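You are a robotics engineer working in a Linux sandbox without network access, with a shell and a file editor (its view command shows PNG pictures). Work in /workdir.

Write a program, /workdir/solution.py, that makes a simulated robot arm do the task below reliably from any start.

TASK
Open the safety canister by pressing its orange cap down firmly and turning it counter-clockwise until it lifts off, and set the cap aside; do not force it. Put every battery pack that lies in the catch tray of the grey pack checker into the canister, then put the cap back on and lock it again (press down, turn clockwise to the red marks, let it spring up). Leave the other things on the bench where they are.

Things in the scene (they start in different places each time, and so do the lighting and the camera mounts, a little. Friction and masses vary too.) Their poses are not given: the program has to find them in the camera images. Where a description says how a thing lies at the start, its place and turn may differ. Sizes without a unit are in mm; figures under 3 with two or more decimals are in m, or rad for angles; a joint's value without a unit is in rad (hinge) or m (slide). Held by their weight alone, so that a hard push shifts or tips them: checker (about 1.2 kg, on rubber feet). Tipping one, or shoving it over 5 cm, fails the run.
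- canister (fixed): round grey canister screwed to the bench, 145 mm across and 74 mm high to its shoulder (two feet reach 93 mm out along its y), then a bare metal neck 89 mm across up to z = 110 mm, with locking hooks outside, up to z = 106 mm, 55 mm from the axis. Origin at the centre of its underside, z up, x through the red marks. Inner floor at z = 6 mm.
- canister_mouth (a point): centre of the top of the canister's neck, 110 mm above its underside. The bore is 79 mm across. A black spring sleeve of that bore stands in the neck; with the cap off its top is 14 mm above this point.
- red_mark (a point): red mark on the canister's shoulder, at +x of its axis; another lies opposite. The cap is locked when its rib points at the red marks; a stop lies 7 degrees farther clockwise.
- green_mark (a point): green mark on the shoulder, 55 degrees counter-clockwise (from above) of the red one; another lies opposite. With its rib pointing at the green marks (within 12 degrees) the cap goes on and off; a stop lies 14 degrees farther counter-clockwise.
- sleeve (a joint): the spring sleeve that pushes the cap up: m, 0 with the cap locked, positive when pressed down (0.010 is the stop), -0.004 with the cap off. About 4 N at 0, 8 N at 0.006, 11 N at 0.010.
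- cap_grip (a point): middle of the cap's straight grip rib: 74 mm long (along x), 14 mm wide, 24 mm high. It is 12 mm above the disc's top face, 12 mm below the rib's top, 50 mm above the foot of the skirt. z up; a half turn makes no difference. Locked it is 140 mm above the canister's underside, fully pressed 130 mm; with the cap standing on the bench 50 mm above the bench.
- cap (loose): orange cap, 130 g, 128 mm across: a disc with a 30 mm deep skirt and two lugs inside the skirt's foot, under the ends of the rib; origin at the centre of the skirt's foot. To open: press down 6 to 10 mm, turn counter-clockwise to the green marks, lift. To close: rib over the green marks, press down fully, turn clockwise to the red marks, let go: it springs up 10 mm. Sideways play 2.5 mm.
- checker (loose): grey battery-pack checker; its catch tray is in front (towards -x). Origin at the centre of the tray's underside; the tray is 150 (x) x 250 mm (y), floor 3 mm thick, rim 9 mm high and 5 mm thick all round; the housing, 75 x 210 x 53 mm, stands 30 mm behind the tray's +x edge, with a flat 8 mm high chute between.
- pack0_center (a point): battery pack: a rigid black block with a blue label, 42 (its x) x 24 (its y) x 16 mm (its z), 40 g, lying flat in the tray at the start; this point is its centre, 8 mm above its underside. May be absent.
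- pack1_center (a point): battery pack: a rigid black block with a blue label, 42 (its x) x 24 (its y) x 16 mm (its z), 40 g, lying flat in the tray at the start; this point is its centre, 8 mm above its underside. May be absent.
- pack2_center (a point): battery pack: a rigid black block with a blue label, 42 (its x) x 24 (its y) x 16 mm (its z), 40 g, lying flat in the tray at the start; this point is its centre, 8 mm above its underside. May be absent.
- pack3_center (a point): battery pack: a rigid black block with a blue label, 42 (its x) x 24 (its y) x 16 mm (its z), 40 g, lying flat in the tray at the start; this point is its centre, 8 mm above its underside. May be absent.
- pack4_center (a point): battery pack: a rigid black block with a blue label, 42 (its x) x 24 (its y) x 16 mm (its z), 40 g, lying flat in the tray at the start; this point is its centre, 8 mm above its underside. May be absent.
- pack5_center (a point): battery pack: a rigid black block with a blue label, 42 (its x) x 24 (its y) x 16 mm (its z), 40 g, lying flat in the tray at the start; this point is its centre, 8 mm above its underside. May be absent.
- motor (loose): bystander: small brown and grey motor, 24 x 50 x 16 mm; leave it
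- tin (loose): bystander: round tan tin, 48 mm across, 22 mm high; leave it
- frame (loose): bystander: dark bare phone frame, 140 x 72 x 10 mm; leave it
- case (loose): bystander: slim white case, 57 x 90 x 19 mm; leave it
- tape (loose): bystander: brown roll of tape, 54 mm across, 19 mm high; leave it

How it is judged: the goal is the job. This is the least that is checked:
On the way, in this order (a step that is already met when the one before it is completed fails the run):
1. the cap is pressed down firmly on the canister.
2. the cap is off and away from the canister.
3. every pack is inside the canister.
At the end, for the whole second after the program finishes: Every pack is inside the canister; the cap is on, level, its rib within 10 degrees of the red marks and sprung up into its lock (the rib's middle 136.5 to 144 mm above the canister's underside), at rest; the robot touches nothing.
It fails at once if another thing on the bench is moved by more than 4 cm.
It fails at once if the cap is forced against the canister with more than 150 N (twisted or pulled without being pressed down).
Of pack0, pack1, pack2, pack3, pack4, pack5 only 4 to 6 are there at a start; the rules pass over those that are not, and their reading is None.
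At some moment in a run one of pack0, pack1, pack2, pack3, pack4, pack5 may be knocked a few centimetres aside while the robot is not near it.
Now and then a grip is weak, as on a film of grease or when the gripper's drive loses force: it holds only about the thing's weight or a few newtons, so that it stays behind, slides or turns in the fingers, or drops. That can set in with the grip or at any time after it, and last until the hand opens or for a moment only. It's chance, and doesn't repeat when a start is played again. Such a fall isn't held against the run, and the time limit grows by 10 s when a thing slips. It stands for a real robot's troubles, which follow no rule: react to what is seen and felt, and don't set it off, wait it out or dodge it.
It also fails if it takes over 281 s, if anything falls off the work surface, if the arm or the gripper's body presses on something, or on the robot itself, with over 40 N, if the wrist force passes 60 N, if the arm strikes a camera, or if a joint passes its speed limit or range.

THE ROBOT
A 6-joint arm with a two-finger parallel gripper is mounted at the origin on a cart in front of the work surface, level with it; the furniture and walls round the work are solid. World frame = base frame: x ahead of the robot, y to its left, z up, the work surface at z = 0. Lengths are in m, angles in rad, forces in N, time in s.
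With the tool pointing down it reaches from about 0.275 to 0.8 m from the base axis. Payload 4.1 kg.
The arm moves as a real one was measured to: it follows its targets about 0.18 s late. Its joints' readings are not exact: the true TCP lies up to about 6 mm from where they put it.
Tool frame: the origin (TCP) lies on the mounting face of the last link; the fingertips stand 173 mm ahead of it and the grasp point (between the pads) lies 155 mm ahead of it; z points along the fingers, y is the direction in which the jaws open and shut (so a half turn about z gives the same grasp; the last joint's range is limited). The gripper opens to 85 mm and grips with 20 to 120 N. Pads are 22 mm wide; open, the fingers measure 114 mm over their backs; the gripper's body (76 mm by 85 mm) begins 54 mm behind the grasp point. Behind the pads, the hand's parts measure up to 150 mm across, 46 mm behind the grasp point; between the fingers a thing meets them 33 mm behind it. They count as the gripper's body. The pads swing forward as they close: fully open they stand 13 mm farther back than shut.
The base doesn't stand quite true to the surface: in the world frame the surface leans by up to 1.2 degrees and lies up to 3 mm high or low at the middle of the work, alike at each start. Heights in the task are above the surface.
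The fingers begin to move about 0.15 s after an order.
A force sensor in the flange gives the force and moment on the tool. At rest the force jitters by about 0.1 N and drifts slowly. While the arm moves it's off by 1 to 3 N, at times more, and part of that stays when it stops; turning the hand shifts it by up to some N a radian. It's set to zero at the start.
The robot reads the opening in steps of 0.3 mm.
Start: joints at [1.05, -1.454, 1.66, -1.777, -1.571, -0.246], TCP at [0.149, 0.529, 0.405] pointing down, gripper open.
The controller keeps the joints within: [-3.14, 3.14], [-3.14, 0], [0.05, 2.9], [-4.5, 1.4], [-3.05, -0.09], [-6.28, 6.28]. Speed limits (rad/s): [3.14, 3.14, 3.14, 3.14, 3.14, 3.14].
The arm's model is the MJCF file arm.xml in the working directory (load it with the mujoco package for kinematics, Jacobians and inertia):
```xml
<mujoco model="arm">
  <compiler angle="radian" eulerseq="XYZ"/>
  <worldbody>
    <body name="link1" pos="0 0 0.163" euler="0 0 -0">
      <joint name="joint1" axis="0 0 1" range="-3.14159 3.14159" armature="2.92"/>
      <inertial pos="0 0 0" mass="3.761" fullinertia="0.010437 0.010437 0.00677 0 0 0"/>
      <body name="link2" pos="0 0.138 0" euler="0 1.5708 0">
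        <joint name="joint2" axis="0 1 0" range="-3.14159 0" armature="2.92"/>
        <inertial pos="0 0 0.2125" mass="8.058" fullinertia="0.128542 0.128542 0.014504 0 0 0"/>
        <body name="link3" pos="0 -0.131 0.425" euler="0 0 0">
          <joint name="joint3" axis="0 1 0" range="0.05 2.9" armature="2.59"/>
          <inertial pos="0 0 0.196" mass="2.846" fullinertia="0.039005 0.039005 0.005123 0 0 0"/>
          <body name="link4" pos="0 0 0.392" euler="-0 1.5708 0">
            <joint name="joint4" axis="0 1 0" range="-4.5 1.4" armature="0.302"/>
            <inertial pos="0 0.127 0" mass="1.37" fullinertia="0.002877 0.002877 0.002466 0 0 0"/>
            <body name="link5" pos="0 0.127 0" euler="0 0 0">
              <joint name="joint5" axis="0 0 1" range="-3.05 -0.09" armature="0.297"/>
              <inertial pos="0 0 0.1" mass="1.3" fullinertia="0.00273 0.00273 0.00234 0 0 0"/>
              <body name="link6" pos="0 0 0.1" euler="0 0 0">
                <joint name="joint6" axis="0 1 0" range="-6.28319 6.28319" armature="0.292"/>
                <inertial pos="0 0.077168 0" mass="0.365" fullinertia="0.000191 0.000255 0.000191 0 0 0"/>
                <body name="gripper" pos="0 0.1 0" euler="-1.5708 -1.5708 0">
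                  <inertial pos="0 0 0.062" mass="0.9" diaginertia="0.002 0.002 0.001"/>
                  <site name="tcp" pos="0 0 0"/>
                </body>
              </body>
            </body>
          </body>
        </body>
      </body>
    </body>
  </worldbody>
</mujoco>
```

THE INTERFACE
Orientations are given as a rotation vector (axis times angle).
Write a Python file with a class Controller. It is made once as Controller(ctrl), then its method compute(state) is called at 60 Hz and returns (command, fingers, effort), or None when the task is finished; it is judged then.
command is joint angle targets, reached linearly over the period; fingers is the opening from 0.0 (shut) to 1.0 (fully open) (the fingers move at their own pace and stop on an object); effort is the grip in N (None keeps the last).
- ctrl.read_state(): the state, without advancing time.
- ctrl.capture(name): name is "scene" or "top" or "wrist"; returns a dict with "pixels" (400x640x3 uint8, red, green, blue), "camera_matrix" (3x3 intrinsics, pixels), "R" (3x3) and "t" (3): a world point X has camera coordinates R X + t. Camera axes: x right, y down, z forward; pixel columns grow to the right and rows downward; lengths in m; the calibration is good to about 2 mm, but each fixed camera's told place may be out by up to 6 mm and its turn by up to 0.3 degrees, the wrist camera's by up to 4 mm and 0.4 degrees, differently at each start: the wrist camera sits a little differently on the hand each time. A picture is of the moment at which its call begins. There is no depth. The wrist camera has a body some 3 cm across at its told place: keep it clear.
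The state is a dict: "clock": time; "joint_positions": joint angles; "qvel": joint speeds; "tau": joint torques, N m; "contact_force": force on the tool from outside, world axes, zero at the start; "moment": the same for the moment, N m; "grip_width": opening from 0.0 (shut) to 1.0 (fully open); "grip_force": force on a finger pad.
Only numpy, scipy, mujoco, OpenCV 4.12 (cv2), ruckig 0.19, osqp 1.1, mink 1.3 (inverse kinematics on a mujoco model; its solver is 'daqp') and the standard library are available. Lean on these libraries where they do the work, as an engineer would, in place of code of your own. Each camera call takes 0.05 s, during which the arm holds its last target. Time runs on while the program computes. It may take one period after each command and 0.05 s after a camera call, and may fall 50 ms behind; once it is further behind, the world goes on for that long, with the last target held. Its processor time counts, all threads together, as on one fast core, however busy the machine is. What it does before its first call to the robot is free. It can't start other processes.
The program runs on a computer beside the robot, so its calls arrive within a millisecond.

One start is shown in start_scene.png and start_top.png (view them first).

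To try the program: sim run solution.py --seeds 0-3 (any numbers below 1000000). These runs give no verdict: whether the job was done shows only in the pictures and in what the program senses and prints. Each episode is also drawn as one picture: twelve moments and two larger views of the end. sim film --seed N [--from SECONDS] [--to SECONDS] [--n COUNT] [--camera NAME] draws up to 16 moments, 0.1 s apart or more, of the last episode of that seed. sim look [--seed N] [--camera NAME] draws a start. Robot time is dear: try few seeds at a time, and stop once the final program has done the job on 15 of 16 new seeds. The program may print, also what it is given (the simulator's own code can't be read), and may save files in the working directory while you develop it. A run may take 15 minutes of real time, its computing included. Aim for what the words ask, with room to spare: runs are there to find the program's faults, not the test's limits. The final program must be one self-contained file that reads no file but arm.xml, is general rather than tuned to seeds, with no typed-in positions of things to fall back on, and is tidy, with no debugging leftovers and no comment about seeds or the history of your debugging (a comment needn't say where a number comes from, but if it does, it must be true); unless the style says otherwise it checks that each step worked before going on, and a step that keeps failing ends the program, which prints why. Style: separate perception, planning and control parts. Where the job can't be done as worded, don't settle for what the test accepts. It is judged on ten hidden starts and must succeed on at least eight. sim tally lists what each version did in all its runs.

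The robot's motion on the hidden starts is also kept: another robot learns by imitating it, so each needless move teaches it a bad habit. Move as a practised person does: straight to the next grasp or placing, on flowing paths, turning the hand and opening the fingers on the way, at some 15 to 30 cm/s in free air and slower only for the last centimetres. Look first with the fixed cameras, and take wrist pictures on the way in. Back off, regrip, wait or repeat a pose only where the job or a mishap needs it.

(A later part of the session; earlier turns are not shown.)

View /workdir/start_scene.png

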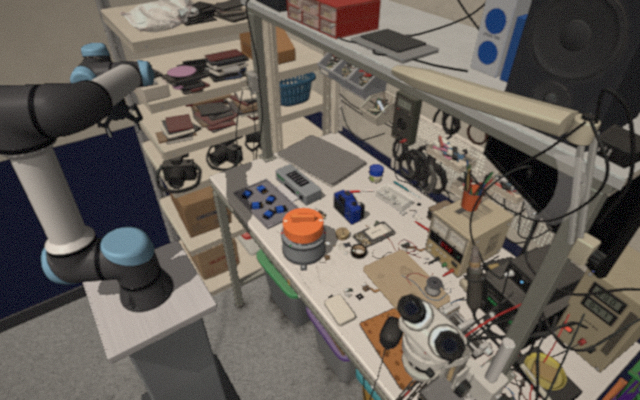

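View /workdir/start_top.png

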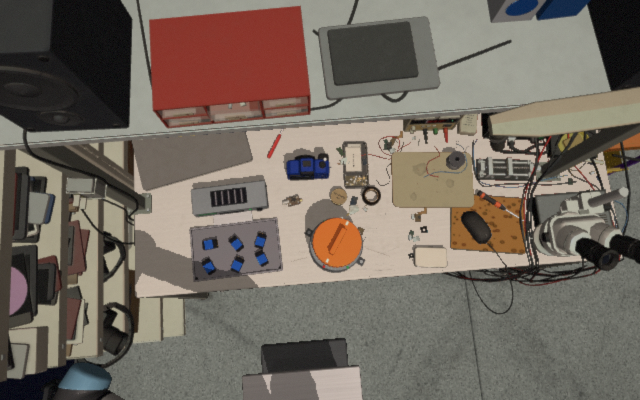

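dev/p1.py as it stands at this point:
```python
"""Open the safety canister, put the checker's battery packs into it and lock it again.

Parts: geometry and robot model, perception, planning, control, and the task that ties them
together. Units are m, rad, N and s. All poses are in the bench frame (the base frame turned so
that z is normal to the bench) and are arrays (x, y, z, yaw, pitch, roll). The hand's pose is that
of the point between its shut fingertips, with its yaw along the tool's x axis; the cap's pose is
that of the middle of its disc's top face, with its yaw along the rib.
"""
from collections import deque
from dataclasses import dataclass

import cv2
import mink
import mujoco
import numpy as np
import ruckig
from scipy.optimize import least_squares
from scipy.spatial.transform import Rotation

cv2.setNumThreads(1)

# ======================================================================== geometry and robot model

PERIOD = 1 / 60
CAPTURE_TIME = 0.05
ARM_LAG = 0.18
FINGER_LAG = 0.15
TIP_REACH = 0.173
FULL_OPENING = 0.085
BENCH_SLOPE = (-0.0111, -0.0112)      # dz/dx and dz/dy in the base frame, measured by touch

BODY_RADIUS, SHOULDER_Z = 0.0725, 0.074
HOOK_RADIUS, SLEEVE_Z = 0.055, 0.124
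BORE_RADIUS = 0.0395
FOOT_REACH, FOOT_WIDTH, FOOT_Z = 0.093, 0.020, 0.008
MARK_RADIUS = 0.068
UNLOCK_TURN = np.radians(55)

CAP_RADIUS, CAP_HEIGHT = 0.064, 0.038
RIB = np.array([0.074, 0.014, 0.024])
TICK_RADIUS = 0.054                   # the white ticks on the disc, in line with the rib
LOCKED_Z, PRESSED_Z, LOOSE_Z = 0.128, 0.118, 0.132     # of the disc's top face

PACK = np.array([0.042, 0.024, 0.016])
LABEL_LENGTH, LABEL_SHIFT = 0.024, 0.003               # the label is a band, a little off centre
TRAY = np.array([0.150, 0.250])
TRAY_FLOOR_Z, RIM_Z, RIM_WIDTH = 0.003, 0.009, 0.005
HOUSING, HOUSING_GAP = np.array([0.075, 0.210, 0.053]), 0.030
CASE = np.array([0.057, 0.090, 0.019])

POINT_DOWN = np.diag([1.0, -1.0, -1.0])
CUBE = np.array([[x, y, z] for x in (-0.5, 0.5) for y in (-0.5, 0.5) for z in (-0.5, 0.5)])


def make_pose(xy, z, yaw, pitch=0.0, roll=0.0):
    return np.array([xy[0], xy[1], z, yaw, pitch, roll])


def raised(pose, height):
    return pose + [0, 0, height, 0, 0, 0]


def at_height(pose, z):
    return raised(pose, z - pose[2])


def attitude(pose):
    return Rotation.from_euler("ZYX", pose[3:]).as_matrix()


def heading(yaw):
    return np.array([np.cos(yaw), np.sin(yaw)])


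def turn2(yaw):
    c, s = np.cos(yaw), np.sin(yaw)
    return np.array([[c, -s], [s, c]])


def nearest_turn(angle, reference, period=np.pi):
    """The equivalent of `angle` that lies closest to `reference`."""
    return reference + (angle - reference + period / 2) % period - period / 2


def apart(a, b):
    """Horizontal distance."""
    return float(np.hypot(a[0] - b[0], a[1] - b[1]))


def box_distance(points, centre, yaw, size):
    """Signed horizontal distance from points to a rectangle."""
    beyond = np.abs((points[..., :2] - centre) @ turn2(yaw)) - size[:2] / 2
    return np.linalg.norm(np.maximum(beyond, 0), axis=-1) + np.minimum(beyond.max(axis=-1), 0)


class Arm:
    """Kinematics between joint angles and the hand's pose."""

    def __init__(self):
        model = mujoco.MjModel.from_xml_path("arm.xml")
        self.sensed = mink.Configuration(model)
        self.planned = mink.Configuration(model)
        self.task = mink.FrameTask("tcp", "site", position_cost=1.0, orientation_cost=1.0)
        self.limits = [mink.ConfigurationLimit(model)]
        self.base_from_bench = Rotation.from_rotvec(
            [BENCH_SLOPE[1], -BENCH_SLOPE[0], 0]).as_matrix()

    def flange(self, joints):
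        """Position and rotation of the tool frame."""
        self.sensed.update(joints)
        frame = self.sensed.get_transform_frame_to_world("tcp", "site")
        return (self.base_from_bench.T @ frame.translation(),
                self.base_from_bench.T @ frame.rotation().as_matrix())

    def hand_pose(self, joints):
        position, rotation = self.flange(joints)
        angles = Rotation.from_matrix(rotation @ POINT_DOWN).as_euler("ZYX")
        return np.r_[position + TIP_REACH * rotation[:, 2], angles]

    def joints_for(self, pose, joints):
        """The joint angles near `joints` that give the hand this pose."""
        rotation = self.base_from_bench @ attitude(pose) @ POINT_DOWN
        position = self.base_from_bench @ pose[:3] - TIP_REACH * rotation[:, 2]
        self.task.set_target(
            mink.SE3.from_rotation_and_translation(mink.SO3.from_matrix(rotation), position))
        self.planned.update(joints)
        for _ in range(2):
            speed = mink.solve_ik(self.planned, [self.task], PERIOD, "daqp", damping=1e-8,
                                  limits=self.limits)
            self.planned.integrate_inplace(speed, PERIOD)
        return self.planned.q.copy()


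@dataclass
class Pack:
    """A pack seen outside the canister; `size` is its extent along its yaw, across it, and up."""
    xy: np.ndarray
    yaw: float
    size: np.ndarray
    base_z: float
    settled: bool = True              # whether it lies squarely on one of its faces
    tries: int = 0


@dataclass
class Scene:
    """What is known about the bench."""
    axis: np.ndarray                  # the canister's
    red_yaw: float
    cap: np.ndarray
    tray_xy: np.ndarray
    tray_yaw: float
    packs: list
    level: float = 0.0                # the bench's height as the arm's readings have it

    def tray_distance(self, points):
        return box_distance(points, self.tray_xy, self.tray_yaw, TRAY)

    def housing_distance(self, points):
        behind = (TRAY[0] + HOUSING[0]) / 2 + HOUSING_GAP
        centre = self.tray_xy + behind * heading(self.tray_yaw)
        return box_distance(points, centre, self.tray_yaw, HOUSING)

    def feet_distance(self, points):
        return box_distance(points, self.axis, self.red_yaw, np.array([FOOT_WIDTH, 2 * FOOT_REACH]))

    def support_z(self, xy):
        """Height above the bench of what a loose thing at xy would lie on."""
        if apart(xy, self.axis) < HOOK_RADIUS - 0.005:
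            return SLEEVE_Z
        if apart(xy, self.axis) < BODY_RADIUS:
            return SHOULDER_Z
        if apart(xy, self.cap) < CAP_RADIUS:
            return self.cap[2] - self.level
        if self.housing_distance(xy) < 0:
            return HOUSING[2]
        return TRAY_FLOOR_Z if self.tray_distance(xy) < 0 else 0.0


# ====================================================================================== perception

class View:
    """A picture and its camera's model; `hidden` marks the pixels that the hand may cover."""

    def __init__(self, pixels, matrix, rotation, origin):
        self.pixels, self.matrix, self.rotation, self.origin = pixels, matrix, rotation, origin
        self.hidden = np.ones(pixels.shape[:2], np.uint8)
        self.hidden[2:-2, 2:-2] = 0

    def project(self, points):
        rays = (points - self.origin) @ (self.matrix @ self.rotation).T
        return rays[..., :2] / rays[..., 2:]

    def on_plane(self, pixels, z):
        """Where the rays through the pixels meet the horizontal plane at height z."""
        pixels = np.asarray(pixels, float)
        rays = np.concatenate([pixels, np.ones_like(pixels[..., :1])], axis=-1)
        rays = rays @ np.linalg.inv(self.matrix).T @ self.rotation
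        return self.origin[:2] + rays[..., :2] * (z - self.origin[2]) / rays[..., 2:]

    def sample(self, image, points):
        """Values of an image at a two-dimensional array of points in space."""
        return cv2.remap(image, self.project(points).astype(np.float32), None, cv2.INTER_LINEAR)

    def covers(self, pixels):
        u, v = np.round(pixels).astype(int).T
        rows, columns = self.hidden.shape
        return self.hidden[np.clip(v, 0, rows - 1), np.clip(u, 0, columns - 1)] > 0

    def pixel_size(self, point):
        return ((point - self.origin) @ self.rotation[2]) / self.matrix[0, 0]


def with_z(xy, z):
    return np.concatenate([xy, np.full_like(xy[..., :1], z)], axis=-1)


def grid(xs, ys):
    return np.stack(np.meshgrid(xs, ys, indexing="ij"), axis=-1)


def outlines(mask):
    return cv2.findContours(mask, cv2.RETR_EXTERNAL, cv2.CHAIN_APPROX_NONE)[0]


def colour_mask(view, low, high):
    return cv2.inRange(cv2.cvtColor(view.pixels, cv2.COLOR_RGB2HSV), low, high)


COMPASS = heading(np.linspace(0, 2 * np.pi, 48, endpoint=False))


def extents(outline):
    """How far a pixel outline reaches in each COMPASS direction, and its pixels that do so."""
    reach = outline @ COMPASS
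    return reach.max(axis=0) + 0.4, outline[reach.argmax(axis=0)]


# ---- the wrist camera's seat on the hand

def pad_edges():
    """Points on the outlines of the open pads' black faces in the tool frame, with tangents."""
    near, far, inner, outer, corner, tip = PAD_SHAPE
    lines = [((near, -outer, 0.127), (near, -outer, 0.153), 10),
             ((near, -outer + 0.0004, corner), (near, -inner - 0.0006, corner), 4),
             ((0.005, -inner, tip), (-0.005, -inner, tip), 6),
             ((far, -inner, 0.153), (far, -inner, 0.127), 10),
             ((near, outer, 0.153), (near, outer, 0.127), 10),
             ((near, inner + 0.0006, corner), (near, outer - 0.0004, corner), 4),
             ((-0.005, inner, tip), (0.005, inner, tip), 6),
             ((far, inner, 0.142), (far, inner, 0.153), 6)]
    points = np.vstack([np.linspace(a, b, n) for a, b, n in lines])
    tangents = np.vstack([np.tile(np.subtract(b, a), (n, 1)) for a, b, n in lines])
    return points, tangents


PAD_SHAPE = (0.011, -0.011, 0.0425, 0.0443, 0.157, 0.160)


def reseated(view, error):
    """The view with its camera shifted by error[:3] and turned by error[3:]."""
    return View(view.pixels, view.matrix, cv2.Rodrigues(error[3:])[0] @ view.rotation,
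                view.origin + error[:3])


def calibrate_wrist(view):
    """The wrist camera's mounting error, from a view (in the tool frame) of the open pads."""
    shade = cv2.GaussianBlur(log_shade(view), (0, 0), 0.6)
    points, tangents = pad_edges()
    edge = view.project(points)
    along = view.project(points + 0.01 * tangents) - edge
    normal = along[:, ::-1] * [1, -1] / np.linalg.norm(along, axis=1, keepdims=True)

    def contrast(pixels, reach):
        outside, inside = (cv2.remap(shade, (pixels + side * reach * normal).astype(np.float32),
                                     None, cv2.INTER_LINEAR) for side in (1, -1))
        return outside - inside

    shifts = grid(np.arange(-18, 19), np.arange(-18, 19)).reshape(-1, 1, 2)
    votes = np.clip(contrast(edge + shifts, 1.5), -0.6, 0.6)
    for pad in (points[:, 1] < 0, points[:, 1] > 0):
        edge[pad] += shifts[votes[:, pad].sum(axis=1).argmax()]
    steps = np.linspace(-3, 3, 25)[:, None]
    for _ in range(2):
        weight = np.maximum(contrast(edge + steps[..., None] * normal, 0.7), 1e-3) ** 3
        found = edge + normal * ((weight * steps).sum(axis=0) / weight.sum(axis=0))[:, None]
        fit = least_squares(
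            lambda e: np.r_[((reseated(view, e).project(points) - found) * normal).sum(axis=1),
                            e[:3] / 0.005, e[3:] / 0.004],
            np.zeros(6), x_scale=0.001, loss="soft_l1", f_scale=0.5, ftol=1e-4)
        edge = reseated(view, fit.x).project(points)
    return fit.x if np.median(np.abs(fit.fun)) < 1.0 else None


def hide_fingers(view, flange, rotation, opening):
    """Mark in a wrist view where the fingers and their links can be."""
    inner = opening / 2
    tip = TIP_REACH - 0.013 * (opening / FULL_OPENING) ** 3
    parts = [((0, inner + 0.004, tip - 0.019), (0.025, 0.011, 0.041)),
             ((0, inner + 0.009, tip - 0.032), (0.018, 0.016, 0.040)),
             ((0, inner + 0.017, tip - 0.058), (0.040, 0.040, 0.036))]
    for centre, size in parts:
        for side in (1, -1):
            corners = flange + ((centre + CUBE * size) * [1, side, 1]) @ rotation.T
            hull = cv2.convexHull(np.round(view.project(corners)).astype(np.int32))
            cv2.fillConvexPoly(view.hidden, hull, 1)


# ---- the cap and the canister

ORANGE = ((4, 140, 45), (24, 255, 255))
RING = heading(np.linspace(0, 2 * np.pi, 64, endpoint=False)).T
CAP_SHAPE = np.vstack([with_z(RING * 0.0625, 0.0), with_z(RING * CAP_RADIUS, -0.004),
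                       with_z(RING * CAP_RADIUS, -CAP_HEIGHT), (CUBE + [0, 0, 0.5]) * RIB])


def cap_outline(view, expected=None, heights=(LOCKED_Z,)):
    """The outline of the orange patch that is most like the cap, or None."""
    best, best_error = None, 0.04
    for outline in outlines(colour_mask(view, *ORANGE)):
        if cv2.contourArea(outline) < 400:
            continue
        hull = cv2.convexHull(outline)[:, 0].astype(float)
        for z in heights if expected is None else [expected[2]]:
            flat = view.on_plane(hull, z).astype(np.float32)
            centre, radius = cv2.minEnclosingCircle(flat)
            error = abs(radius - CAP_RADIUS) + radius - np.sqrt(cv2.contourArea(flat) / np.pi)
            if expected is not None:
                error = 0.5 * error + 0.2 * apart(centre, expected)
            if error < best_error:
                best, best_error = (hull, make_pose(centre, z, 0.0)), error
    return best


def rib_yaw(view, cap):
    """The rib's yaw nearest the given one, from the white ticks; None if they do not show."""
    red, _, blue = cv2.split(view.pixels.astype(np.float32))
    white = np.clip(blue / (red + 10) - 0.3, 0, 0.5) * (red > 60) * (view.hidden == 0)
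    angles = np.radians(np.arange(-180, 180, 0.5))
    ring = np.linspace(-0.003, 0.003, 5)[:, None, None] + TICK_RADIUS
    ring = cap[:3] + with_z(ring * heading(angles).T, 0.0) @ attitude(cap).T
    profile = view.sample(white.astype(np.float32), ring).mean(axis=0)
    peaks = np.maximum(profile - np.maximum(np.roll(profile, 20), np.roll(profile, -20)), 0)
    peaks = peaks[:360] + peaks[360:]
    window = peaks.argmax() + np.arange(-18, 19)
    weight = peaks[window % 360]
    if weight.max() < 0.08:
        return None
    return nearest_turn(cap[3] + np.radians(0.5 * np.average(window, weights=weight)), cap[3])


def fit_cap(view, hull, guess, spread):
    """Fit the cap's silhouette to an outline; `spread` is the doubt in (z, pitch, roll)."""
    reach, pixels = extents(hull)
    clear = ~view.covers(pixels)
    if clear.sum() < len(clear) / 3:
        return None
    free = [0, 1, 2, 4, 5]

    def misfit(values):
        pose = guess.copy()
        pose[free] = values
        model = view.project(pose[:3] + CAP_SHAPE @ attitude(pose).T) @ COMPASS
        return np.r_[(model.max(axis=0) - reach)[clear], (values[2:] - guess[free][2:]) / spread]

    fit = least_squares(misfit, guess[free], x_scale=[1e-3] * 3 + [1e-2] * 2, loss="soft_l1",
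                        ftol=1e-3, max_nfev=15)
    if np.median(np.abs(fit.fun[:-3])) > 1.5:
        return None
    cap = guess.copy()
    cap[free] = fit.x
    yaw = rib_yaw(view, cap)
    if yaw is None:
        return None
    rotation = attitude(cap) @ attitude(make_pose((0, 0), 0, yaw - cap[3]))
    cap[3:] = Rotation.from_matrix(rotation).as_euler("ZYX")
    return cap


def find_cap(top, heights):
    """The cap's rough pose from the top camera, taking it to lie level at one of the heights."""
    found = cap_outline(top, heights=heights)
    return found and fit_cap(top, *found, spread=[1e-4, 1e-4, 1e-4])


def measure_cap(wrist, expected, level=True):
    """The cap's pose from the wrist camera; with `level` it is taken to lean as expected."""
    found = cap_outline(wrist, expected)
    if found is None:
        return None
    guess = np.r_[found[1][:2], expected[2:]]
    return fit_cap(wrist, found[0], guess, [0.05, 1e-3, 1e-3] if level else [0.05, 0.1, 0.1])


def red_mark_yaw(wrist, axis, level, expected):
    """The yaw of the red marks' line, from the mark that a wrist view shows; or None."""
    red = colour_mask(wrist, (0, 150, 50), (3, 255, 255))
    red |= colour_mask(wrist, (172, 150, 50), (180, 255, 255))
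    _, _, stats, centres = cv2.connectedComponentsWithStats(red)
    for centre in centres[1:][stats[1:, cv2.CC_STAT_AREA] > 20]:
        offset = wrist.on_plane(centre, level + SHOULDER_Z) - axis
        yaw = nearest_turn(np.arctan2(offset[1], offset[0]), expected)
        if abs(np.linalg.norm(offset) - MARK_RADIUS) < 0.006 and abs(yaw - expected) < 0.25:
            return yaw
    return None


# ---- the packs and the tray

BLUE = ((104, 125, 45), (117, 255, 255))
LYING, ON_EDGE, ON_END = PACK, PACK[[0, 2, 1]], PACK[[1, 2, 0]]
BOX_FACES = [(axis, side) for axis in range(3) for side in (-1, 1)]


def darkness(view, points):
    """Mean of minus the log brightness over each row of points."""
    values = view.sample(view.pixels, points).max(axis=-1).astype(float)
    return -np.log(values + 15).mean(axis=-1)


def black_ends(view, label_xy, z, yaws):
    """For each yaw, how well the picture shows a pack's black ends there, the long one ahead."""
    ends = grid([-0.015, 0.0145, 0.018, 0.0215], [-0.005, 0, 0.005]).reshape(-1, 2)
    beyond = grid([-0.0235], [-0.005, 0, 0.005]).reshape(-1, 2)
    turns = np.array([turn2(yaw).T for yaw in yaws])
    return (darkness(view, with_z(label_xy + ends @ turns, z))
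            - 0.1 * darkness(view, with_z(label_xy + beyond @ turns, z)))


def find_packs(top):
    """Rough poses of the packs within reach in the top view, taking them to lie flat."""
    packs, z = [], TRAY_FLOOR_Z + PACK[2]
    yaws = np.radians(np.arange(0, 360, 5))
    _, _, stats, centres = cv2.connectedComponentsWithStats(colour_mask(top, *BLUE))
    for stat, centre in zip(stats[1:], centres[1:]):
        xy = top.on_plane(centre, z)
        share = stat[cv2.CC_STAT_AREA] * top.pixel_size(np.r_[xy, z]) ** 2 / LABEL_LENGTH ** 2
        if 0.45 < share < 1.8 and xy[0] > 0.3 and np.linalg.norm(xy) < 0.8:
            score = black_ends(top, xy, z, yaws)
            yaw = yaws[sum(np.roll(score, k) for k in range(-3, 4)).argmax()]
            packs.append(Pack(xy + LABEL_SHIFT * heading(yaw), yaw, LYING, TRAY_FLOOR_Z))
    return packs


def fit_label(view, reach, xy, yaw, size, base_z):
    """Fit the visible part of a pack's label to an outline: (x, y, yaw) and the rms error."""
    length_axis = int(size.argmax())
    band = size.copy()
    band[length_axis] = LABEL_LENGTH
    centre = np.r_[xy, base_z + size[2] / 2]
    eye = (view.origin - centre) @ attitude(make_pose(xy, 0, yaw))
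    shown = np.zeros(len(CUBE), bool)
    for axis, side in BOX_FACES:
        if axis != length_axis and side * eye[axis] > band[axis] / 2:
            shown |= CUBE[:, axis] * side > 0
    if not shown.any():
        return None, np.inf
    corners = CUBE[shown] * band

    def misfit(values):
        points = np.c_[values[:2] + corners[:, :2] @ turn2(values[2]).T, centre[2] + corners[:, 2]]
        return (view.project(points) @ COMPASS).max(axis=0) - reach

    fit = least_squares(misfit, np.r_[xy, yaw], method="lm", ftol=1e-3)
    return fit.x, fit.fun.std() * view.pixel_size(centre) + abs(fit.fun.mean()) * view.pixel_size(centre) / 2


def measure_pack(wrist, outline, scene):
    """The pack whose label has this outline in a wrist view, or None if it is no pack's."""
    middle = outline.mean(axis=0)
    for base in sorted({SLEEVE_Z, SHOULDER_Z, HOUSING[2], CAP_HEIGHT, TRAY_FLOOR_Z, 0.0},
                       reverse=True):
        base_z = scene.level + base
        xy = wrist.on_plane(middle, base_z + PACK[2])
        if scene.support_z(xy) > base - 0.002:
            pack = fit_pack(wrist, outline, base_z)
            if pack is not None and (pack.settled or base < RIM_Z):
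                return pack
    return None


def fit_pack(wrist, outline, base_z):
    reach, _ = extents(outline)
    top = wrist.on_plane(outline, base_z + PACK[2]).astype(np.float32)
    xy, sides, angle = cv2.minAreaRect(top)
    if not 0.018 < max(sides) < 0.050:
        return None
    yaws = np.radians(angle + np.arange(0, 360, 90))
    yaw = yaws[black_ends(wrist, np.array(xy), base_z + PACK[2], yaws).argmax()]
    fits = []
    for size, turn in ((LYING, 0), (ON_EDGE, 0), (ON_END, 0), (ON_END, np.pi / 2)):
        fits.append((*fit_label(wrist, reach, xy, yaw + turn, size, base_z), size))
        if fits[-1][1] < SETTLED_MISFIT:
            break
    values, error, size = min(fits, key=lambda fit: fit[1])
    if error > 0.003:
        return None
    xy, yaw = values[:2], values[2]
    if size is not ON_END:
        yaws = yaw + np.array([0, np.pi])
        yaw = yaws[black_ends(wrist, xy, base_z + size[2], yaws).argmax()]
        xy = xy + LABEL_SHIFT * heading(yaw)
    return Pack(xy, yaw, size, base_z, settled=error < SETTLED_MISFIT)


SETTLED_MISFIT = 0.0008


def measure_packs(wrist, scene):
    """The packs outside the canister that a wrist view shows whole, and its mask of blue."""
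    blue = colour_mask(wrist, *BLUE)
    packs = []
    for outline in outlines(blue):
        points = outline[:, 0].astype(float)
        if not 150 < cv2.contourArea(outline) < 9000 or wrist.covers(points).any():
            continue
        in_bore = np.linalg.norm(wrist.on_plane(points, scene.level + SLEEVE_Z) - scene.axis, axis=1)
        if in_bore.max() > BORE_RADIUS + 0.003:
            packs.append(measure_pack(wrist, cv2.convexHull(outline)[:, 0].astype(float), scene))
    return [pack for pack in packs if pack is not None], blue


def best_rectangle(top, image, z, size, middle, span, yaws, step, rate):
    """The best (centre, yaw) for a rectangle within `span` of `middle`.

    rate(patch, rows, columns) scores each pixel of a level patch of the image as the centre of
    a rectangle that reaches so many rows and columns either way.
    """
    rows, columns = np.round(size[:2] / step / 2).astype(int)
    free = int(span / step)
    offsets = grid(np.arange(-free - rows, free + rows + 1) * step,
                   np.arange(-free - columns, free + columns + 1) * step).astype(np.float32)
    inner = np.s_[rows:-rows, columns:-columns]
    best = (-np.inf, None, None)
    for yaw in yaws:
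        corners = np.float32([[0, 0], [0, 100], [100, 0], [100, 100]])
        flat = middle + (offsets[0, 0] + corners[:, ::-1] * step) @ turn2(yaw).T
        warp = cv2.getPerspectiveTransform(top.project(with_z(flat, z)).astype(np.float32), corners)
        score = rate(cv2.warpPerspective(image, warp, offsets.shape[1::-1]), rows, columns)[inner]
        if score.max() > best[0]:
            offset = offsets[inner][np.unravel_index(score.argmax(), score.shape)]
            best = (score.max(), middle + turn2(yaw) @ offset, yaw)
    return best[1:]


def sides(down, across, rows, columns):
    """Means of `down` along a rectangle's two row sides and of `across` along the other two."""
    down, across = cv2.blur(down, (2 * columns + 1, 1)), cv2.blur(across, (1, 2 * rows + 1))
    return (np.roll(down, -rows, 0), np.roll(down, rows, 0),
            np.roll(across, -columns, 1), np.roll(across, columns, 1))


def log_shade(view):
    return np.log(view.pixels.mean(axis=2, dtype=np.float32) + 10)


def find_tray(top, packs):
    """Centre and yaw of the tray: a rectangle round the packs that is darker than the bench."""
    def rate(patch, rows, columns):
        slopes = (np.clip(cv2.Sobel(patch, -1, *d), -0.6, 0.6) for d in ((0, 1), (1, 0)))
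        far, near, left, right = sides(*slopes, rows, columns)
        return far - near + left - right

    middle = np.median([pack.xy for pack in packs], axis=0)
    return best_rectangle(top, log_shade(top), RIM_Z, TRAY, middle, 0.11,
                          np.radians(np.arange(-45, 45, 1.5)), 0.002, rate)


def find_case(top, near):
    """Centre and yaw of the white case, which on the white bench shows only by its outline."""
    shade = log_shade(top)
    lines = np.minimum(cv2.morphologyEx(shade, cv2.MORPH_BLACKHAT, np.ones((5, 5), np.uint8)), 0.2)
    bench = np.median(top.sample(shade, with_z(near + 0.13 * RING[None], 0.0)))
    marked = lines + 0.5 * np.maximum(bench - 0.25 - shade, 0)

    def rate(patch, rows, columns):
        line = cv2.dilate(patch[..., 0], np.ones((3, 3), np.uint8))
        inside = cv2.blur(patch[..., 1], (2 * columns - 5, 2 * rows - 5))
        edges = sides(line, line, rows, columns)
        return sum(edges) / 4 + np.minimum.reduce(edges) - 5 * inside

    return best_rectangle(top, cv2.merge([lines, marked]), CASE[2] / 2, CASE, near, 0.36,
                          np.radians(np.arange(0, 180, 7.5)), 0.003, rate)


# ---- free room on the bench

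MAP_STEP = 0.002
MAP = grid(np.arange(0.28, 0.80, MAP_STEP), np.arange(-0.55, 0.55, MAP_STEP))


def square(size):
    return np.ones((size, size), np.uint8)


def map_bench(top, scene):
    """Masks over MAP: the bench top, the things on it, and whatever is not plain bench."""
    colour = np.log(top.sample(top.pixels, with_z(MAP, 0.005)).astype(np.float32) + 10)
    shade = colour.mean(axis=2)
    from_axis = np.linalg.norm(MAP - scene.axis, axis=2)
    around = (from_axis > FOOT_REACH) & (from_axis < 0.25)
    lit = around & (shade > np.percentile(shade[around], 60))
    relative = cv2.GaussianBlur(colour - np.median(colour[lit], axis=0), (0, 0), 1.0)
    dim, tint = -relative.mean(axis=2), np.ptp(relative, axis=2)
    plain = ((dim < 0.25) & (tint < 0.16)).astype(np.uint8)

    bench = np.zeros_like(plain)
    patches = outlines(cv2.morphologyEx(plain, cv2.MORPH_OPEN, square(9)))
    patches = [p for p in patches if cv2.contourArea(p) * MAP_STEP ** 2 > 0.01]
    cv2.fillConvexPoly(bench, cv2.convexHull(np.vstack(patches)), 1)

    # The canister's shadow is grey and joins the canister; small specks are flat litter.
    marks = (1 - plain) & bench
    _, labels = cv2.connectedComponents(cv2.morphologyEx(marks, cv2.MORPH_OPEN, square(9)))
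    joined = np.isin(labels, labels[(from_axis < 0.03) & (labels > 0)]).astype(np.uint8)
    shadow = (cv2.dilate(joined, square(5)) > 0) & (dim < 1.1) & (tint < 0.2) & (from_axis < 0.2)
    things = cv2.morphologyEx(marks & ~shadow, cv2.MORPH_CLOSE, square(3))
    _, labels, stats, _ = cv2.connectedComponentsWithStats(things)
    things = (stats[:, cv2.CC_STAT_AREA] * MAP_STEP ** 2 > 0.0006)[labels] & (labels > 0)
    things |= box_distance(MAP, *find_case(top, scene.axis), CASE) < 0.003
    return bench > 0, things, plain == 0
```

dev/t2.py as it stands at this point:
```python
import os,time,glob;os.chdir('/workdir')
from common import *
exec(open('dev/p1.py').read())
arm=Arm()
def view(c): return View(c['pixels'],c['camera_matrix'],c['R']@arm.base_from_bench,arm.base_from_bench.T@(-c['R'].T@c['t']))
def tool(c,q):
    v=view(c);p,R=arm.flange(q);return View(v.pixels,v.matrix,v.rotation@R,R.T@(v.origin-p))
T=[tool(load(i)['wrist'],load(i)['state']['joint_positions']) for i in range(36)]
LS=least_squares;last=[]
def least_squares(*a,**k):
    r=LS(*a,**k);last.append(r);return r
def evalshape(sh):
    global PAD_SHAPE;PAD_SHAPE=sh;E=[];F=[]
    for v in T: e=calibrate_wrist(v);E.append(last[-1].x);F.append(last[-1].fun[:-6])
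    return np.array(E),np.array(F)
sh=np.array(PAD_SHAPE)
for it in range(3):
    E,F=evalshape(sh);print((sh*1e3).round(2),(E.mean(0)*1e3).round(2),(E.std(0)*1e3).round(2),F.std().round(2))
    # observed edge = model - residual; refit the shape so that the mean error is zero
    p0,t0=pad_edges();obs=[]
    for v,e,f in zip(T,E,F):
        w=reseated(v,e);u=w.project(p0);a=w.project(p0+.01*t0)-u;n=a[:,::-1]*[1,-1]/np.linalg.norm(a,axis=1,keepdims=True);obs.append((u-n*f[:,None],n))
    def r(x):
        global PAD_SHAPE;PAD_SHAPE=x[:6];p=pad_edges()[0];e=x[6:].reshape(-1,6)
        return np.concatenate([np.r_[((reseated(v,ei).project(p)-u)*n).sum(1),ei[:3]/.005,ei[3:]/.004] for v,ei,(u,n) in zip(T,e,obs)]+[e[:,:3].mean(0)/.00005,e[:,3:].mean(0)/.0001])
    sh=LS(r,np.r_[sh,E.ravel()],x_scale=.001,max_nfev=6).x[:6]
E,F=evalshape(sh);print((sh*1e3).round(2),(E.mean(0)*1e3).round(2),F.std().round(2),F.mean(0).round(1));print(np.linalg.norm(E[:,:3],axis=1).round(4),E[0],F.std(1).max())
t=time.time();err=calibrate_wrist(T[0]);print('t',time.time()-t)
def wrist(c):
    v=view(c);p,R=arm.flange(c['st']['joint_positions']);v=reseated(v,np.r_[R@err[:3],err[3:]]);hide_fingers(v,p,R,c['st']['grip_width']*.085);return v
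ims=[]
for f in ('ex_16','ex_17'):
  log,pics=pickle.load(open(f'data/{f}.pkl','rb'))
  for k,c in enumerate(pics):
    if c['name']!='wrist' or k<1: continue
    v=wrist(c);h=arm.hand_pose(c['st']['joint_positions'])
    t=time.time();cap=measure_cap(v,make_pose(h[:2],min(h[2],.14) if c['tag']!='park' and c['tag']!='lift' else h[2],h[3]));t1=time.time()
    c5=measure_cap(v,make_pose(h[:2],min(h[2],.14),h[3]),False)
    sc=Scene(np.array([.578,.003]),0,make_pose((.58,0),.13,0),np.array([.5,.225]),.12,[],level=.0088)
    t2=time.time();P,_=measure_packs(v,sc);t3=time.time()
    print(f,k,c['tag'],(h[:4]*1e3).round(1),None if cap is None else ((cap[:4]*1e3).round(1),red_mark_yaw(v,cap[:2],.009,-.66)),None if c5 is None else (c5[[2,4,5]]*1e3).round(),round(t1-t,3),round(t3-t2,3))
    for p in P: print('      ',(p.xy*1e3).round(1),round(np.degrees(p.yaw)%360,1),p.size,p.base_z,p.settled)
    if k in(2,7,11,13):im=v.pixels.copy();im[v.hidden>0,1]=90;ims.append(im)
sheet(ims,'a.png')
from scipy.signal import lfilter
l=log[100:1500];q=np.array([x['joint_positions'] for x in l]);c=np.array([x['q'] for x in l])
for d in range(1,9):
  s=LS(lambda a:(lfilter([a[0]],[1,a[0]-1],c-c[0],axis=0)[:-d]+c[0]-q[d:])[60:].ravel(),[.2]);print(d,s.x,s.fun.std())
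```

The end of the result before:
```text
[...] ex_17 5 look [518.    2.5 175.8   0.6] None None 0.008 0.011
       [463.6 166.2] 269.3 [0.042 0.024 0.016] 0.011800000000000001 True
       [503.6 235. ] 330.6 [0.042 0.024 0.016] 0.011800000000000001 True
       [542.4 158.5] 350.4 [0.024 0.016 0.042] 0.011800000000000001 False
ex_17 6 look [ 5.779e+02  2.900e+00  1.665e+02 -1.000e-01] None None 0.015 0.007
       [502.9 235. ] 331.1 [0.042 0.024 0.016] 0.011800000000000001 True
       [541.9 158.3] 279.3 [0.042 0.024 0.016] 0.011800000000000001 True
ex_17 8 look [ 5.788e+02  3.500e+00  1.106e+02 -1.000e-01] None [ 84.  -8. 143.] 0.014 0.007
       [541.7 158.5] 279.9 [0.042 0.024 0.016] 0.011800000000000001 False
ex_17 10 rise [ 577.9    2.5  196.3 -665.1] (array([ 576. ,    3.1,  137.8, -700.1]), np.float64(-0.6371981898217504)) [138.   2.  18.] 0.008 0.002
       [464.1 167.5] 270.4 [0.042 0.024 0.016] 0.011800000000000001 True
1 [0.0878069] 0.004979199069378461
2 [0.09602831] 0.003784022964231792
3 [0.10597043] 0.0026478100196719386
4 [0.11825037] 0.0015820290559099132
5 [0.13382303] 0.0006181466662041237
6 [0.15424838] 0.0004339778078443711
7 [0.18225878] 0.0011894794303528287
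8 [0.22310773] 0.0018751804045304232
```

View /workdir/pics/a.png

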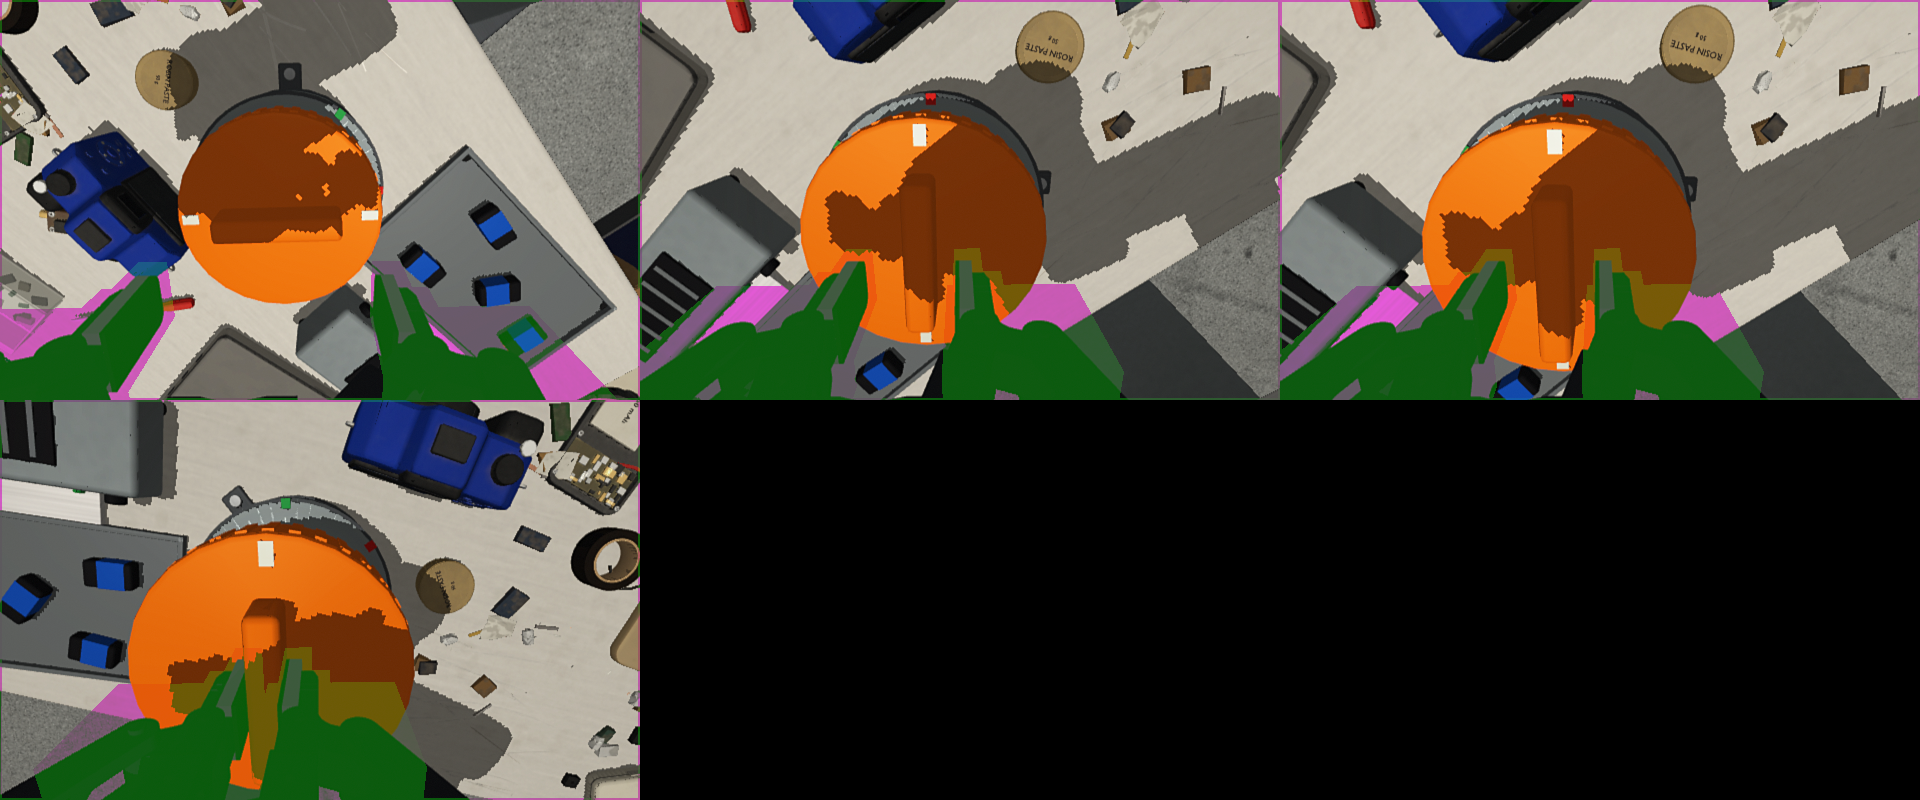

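```bash
cd /workdir/dev; python - <<'E'
s=open('p1.py').read()
s=s.replace('''def black_ends(view, label_xy, z, yaws):
    """For each yaw, how well the picture shows a pack's black ends there, the long one ahead."""
    ends = grid([-0.015, 0.0145, 0.018, 0.0215], [-0.005, 0, 0.005]).reshape(-1, 2)
    beyond = grid([-0.0235], [-0.005, 0, 0.005]).reshape(-1, 2)
    turns = np.array([turn2(yaw).T for yaw in yaws])
    return (darkness(view, with_z(label_xy + ends @ turns, z))
            - 0.1 * darkness(view, with_z(label_xy + beyond @ turns, z)))
''','''def black_ends(view, label_xy, z, yaws):
    """For each yaw, how well the picture shows a pack's black ends there, the long one ahead."""
    ends = grid([-0.015, 0.0145, 0.018, 0.0215], [-0.005, 0, 0.005]).reshape(-1, 2)
    turns = np.array([turn2(yaw).T for yaw in yaws])
    return darkness(view, with_z(label_xy + ends @ turns, z))


def long_end_yaw(view, label_xy, yaw, base_z, height):
    """The yaw or its opposite, whichever way the pack's black silhouette reaches farther."""
    strip = grid([0.0195, 0.021, 0.0225], [-0.004, 0, 0.004]).reshape(-1, 2)
    yaws, strips = (yaw, yaw + np.pi), []
    for way in yaws:
        faces_camera = (view.origin[:2] - label_xy) @ heading(way) > 0.021
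        strips.append(with_z(label_xy + strip @ turn2(way).T,
                             base_z if faces_camera else base_z + height))
    return yaws[darkness(view, np.array(strips)).argmax()]
''')
s=s.replace('''        yaws = yaw + np.array([0, np.pi])
        yaw = yaws[black_ends(wrist, xy, base_z + size[2], yaws).argmax()]
''','''        yaw = long_end_yaw(wrist, xy, yaw, base_z, size[2])
''')
s=s.replace('''    best, best_error = None, 0.04
    for outline in outlines(colour_mask(view, *ORANGE)):
        if cv2.contourArea(outline) < 400:
            continue
        hull = cv2.convexHull(outline)[:, 0].astype(float)
''','''    hsv = cv2.cvtColor(view.pixels, cv2.COLOR_RGB2HSV)
    orange = cv2.inRange(hsv, *ORANGE)
    best, best_error = None, 0.04
    for outline in outlines(orange):
        if cv2.contourArea(outline) < 400:
            continue
        # Brown things that touch the cap in the picture are paler than most of the patch.
        patch = cv2.drawContours(np.zeros_like(orange), [outline], 0, 255, cv2.FILLED) & orange
        patch[hsv[..., 1] < 0.8 * np.median(hsv[..., 1][patch > 0])] = 0
        hull = cv2.convexHull(max(outlines(patch), key=cv2.contourArea))[:, 0].astype(float)
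''')
open('p1.py','w').write(s)
t=open('t2.py').read()
t=t[:t.index("sh=np.array(PAD")]+"E,F=evalshape(PAD_SHAPE);print(F.mean(0).round(1),E[0])\n"+t[t.index("t=time.time();err"):t.index("from scipy.signal")]
t=t.replace("    c5=","    if f=='ex_17' and k in (1,2): print(last[-1].fun.round(1),last[-1].nfev)\n    c5=")
open('t2.py','w').write(t)
E
python t2.py
```

```text
[ 0.4  0.4  0.4  0.3  0.3  0.3  0.3  0.3  0.3  0.2  0.2  0.2  0.2  0.2
 -0.2 -0.1 -0.1 -0.2 -0.2 -0.1  0.9  0.9  0.9  0.9  0.9  0.8  0.9  0.9
  0.8  0.8  0.4  0.3  0.3  0.3  0.3  0.2  0.2  0.2  0.2  0.1 -0.1 -0.1
 -0.1 -0.1  0.1  0.1  0.2  0.2  0.2  0.2  0.9  0.9  0.8  0.8  0.8  0.8] [ 0.00220555 -0.00035652  0.00258356  0.00020289 -0.00013842 -0.00264389]
t 0.02716994285583496
ex_16 3 tray [416.2 244.2 142.7 178.1] None None 0.001 0.018
       [465.1 171. ] 86.9 [0.042 0.024 0.016] 0.011800000000000001 False
       [500.  236.1] 151.1 [0.042 0.024 0.016] 0.011800000000000001 True
       [509.  303.9] 1.4 [0.042 0.024 0.016] 0.011800000000000001 True
       [542.9 163.1] 99.4 [0.042 0.024 0.016] 0.011800000000000001 False
ex_16 4 tray [458.6 198.6 127.3  -0. ] None None 0.003 0.009
       [465.7 171. ] 87.7 [0.042 0.024 0.016] 0.011800000000000001 True
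       [500.1 236.1] 149.6 [0.042 0.024 0.016] 0.011800000000000001 True
       [509.1 303.6] 0.1 [0.042 0.024 0.016] 0.011800000000000001 True
       [543.2 163. ] 98.2 [0.042 0.024 0.016] 0.011800000000000001 True
ex_16 6 tray [ 459.2  199.2   77.3 1199.7] None None 0.001 0.015
       [465.5 164.2] 266.9 [0.042 0.024 0.016] 0.011800000000000001 True
       [543.4 161.5] 102.2 [0.042 0.024 0.016] 0.011800000000000001 False
       [500.4 234.8] 151.0 [0.042 0.024 0.016] 0.011800000000000001 True
ex_16 7 cap [  576.6     6.1   206.5 -2263.1] (array([ 579.4,    3.3,  135.5, 2473.9]), None) [136.   3.   5.] 0.016 0.021
       [501.8 233.8] 149.2 [0.042 0.024 0.016] 0.011800000000000001 True
       [545.4 162.5] 93.8 [0.042 0.024 0.016] 0.011800000000000001 False
       [466.6 164.4] 272.5 [0.042 0.024 0.016] 0.011800000000000001 False
ex_16 8 cap [576.6   6.1 206.5 936.6] (array([ 577.4,    2.9,  135.1, 2476.4]), None) [135. -11.  13.] 0.013 0.007
       [464.2 169.6] 89.6 [0.042 0.024 0.016] 0.011800000000000001 True
       [541.9 161.7] 99.7 [0.042 0.024 0.016] 0.011800000000000001 True
ex_16 9 cap [ 576.7    6.1  206.5 2436.7] (array([5.7870e+02, 2.1000e+00, 1.3560e+02, 2.4729e+03]), np.float64(-0.6837722350142384)) [135.  13.  -9.] 0.011 0.007
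       [543.6 160.6] 95.8 [0.042 0.024 0.016] 0.011800000000000001 False
ex_16 10 cap [ 576.6    6.1  206.5 -663. ] (array([ 578.3,    4.2,  135.3, -667.9]), np.float64(-0.6796539597964494)) [135.   4.  14.] 0.012 0.017
       [500.  236.6] 149.4 [0.042 0.024 0.016] 0.011800000000000001 True
       [465.4 171.1] 90.3 [0.042 0.024 0.016] 0.011800000000000001 True
       [542.5 164. ] 101.3 [0.042 0.024 0.016] 0.011800000000000001 False
ex_16 11 down [ 577.1    6.5  166.5 -663.2] (array([ 578.2,    3.8,  135.4, -668.5]), np.float64(-0.680320535601984)) [135.  -1.  12.] 0.013 0.004
       [465.4 170.9] 90.3 [0.042 0.024 0.016] 0.011800000000000001 True
ex_16 13 down [ 577.3    6.7  146.5 -663.2] (array([ 578.2,    3.7,  135.4, -668.8]), np.float64(-0.6802453930076243)) [135.  -6.  22.] 0.012 0.001
ex_16 14 touch [ 577.9    6.8  126.  -663.3] (array([ 578.6,    3.6,  125. , -669.6]), np.float64(-0.6867803420015918)) [125.   3.  35.] 0.012 0.001
ex_16 15 grip [ 577.5    6.7  137.6 -663.3] (array([ 579.9,    5.3,  135.2, -669.9]), np.float64(-0.7154938304955113)) [135.  -8.  15.] 0.011 0.001
[ 0.6 -0.3  0.3  0.2 -0.1 -0.4  0.3 -0.4 -0.2 -0.1  0.4  0.4  0.5 -0.2
 -0.4 -0.1  0.1  0.3  0.7  0.2  0.  -0.2 -0.2 -0.3  0.3 -0.5 -0.9 -0.3
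  0.3  0.3 -0.   0.   0. ] 12
ex_17 1 turn [579.    3.1 130.4 258.7] (array([578. ,   3.1, 128. , 248.2]), np.float64(-0.6783410883340858)) [128.   5.   6.] 0.015 0.006
       [464.4 170.3] 89.5 [0.042 0.024 0.016] 0.011800000000000001 True
       [542.2 161.9] 99.4 [0.042 0.024 0.016] 0.011800000000000001 True
[ 1.1  0.4 -0.1  0.3 -0.4 -0.7  0.  -0.4 -0.1  0.1  0.6  0.5  0.4  0.4
 -0.3 -0.2  0.   0.2  0.9 -0.4  0.1 -0.3 -0.4 -0.1  0.1 -0.5 -1.4 -0.5
  0.2  0.3 -0.  -0.   0.1] 13
ex_17 2 lift [577.9   2.6 190.7 260. ] (array([576.9,   2.9, 188.4, 253.5]), np.float64(-0.6651993946993441)) [188.   1.  14.] 0.015 0.011
       [464.2 170.6] 90.2 [0.042 0.024 0.016] 0.011800000000000001 True
       [541.3 163. ] 102.5 [0.042 0.024 0.016] 0.011800000000000001 False
ex_17 3 park [ 459.3 -140.6   55.7  260. ] (array([ 458.2, -140.3,   53.3,  254.3]), None) [53. -1. 12.] 0.015 0.001
ex_17 4 park [ 459.2 -141.2   97.3  260. ] (array([ 460.8, -151.7,   45.1,  252.9]), None) [45. -2.  9.] 0.016 0.001
ex_17 5 look [518.    2.5 175.8   0.6] None [ 45. -91.  12.] 0.014 0.015
       [464.9 170.8] 89.5 [0.042 0.024 0.016] 0.011800000000000001 True
       [499.3 236.5] 150.5 [0.042 0.024 0.016] 0.011800000000000001 True
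       [543.3 157.2] 349.7 [0.024 0.016 0.042] 0.011800000000000001 False
ex_17 6 look [ 5.779e+02  2.900e+00  1.665e+02 -1.000e-01] None None 0.013 0.006
       [498.9 236.3] 151.0 [0.042 0.024 0.016] 0.011800000000000001 True
       [542.1 162.8] 99.4 [0.042 0.024 0.016] 0.011800000000000001 True
ex_17 8 look [ 5.788e+02  3.500e+00  1.106e+02 -1.000e-01] None None 0.013 0.009
       [542.  162.6] 100.2 [0.042 0.024 0.016] 0.011800000000000001 False
ex_17 10 rise [ 577.9    2.5  196.3 -665.1] (array([ 576. ,    2.5,  135.2, -699.8]), np.float64(-0.6399451321864257)) [135.   2.  15.] 0.012 0.004
       [465.2 171.5] 90.6 [0.042 0.024 0.016] 0.011800000000000001 True
```

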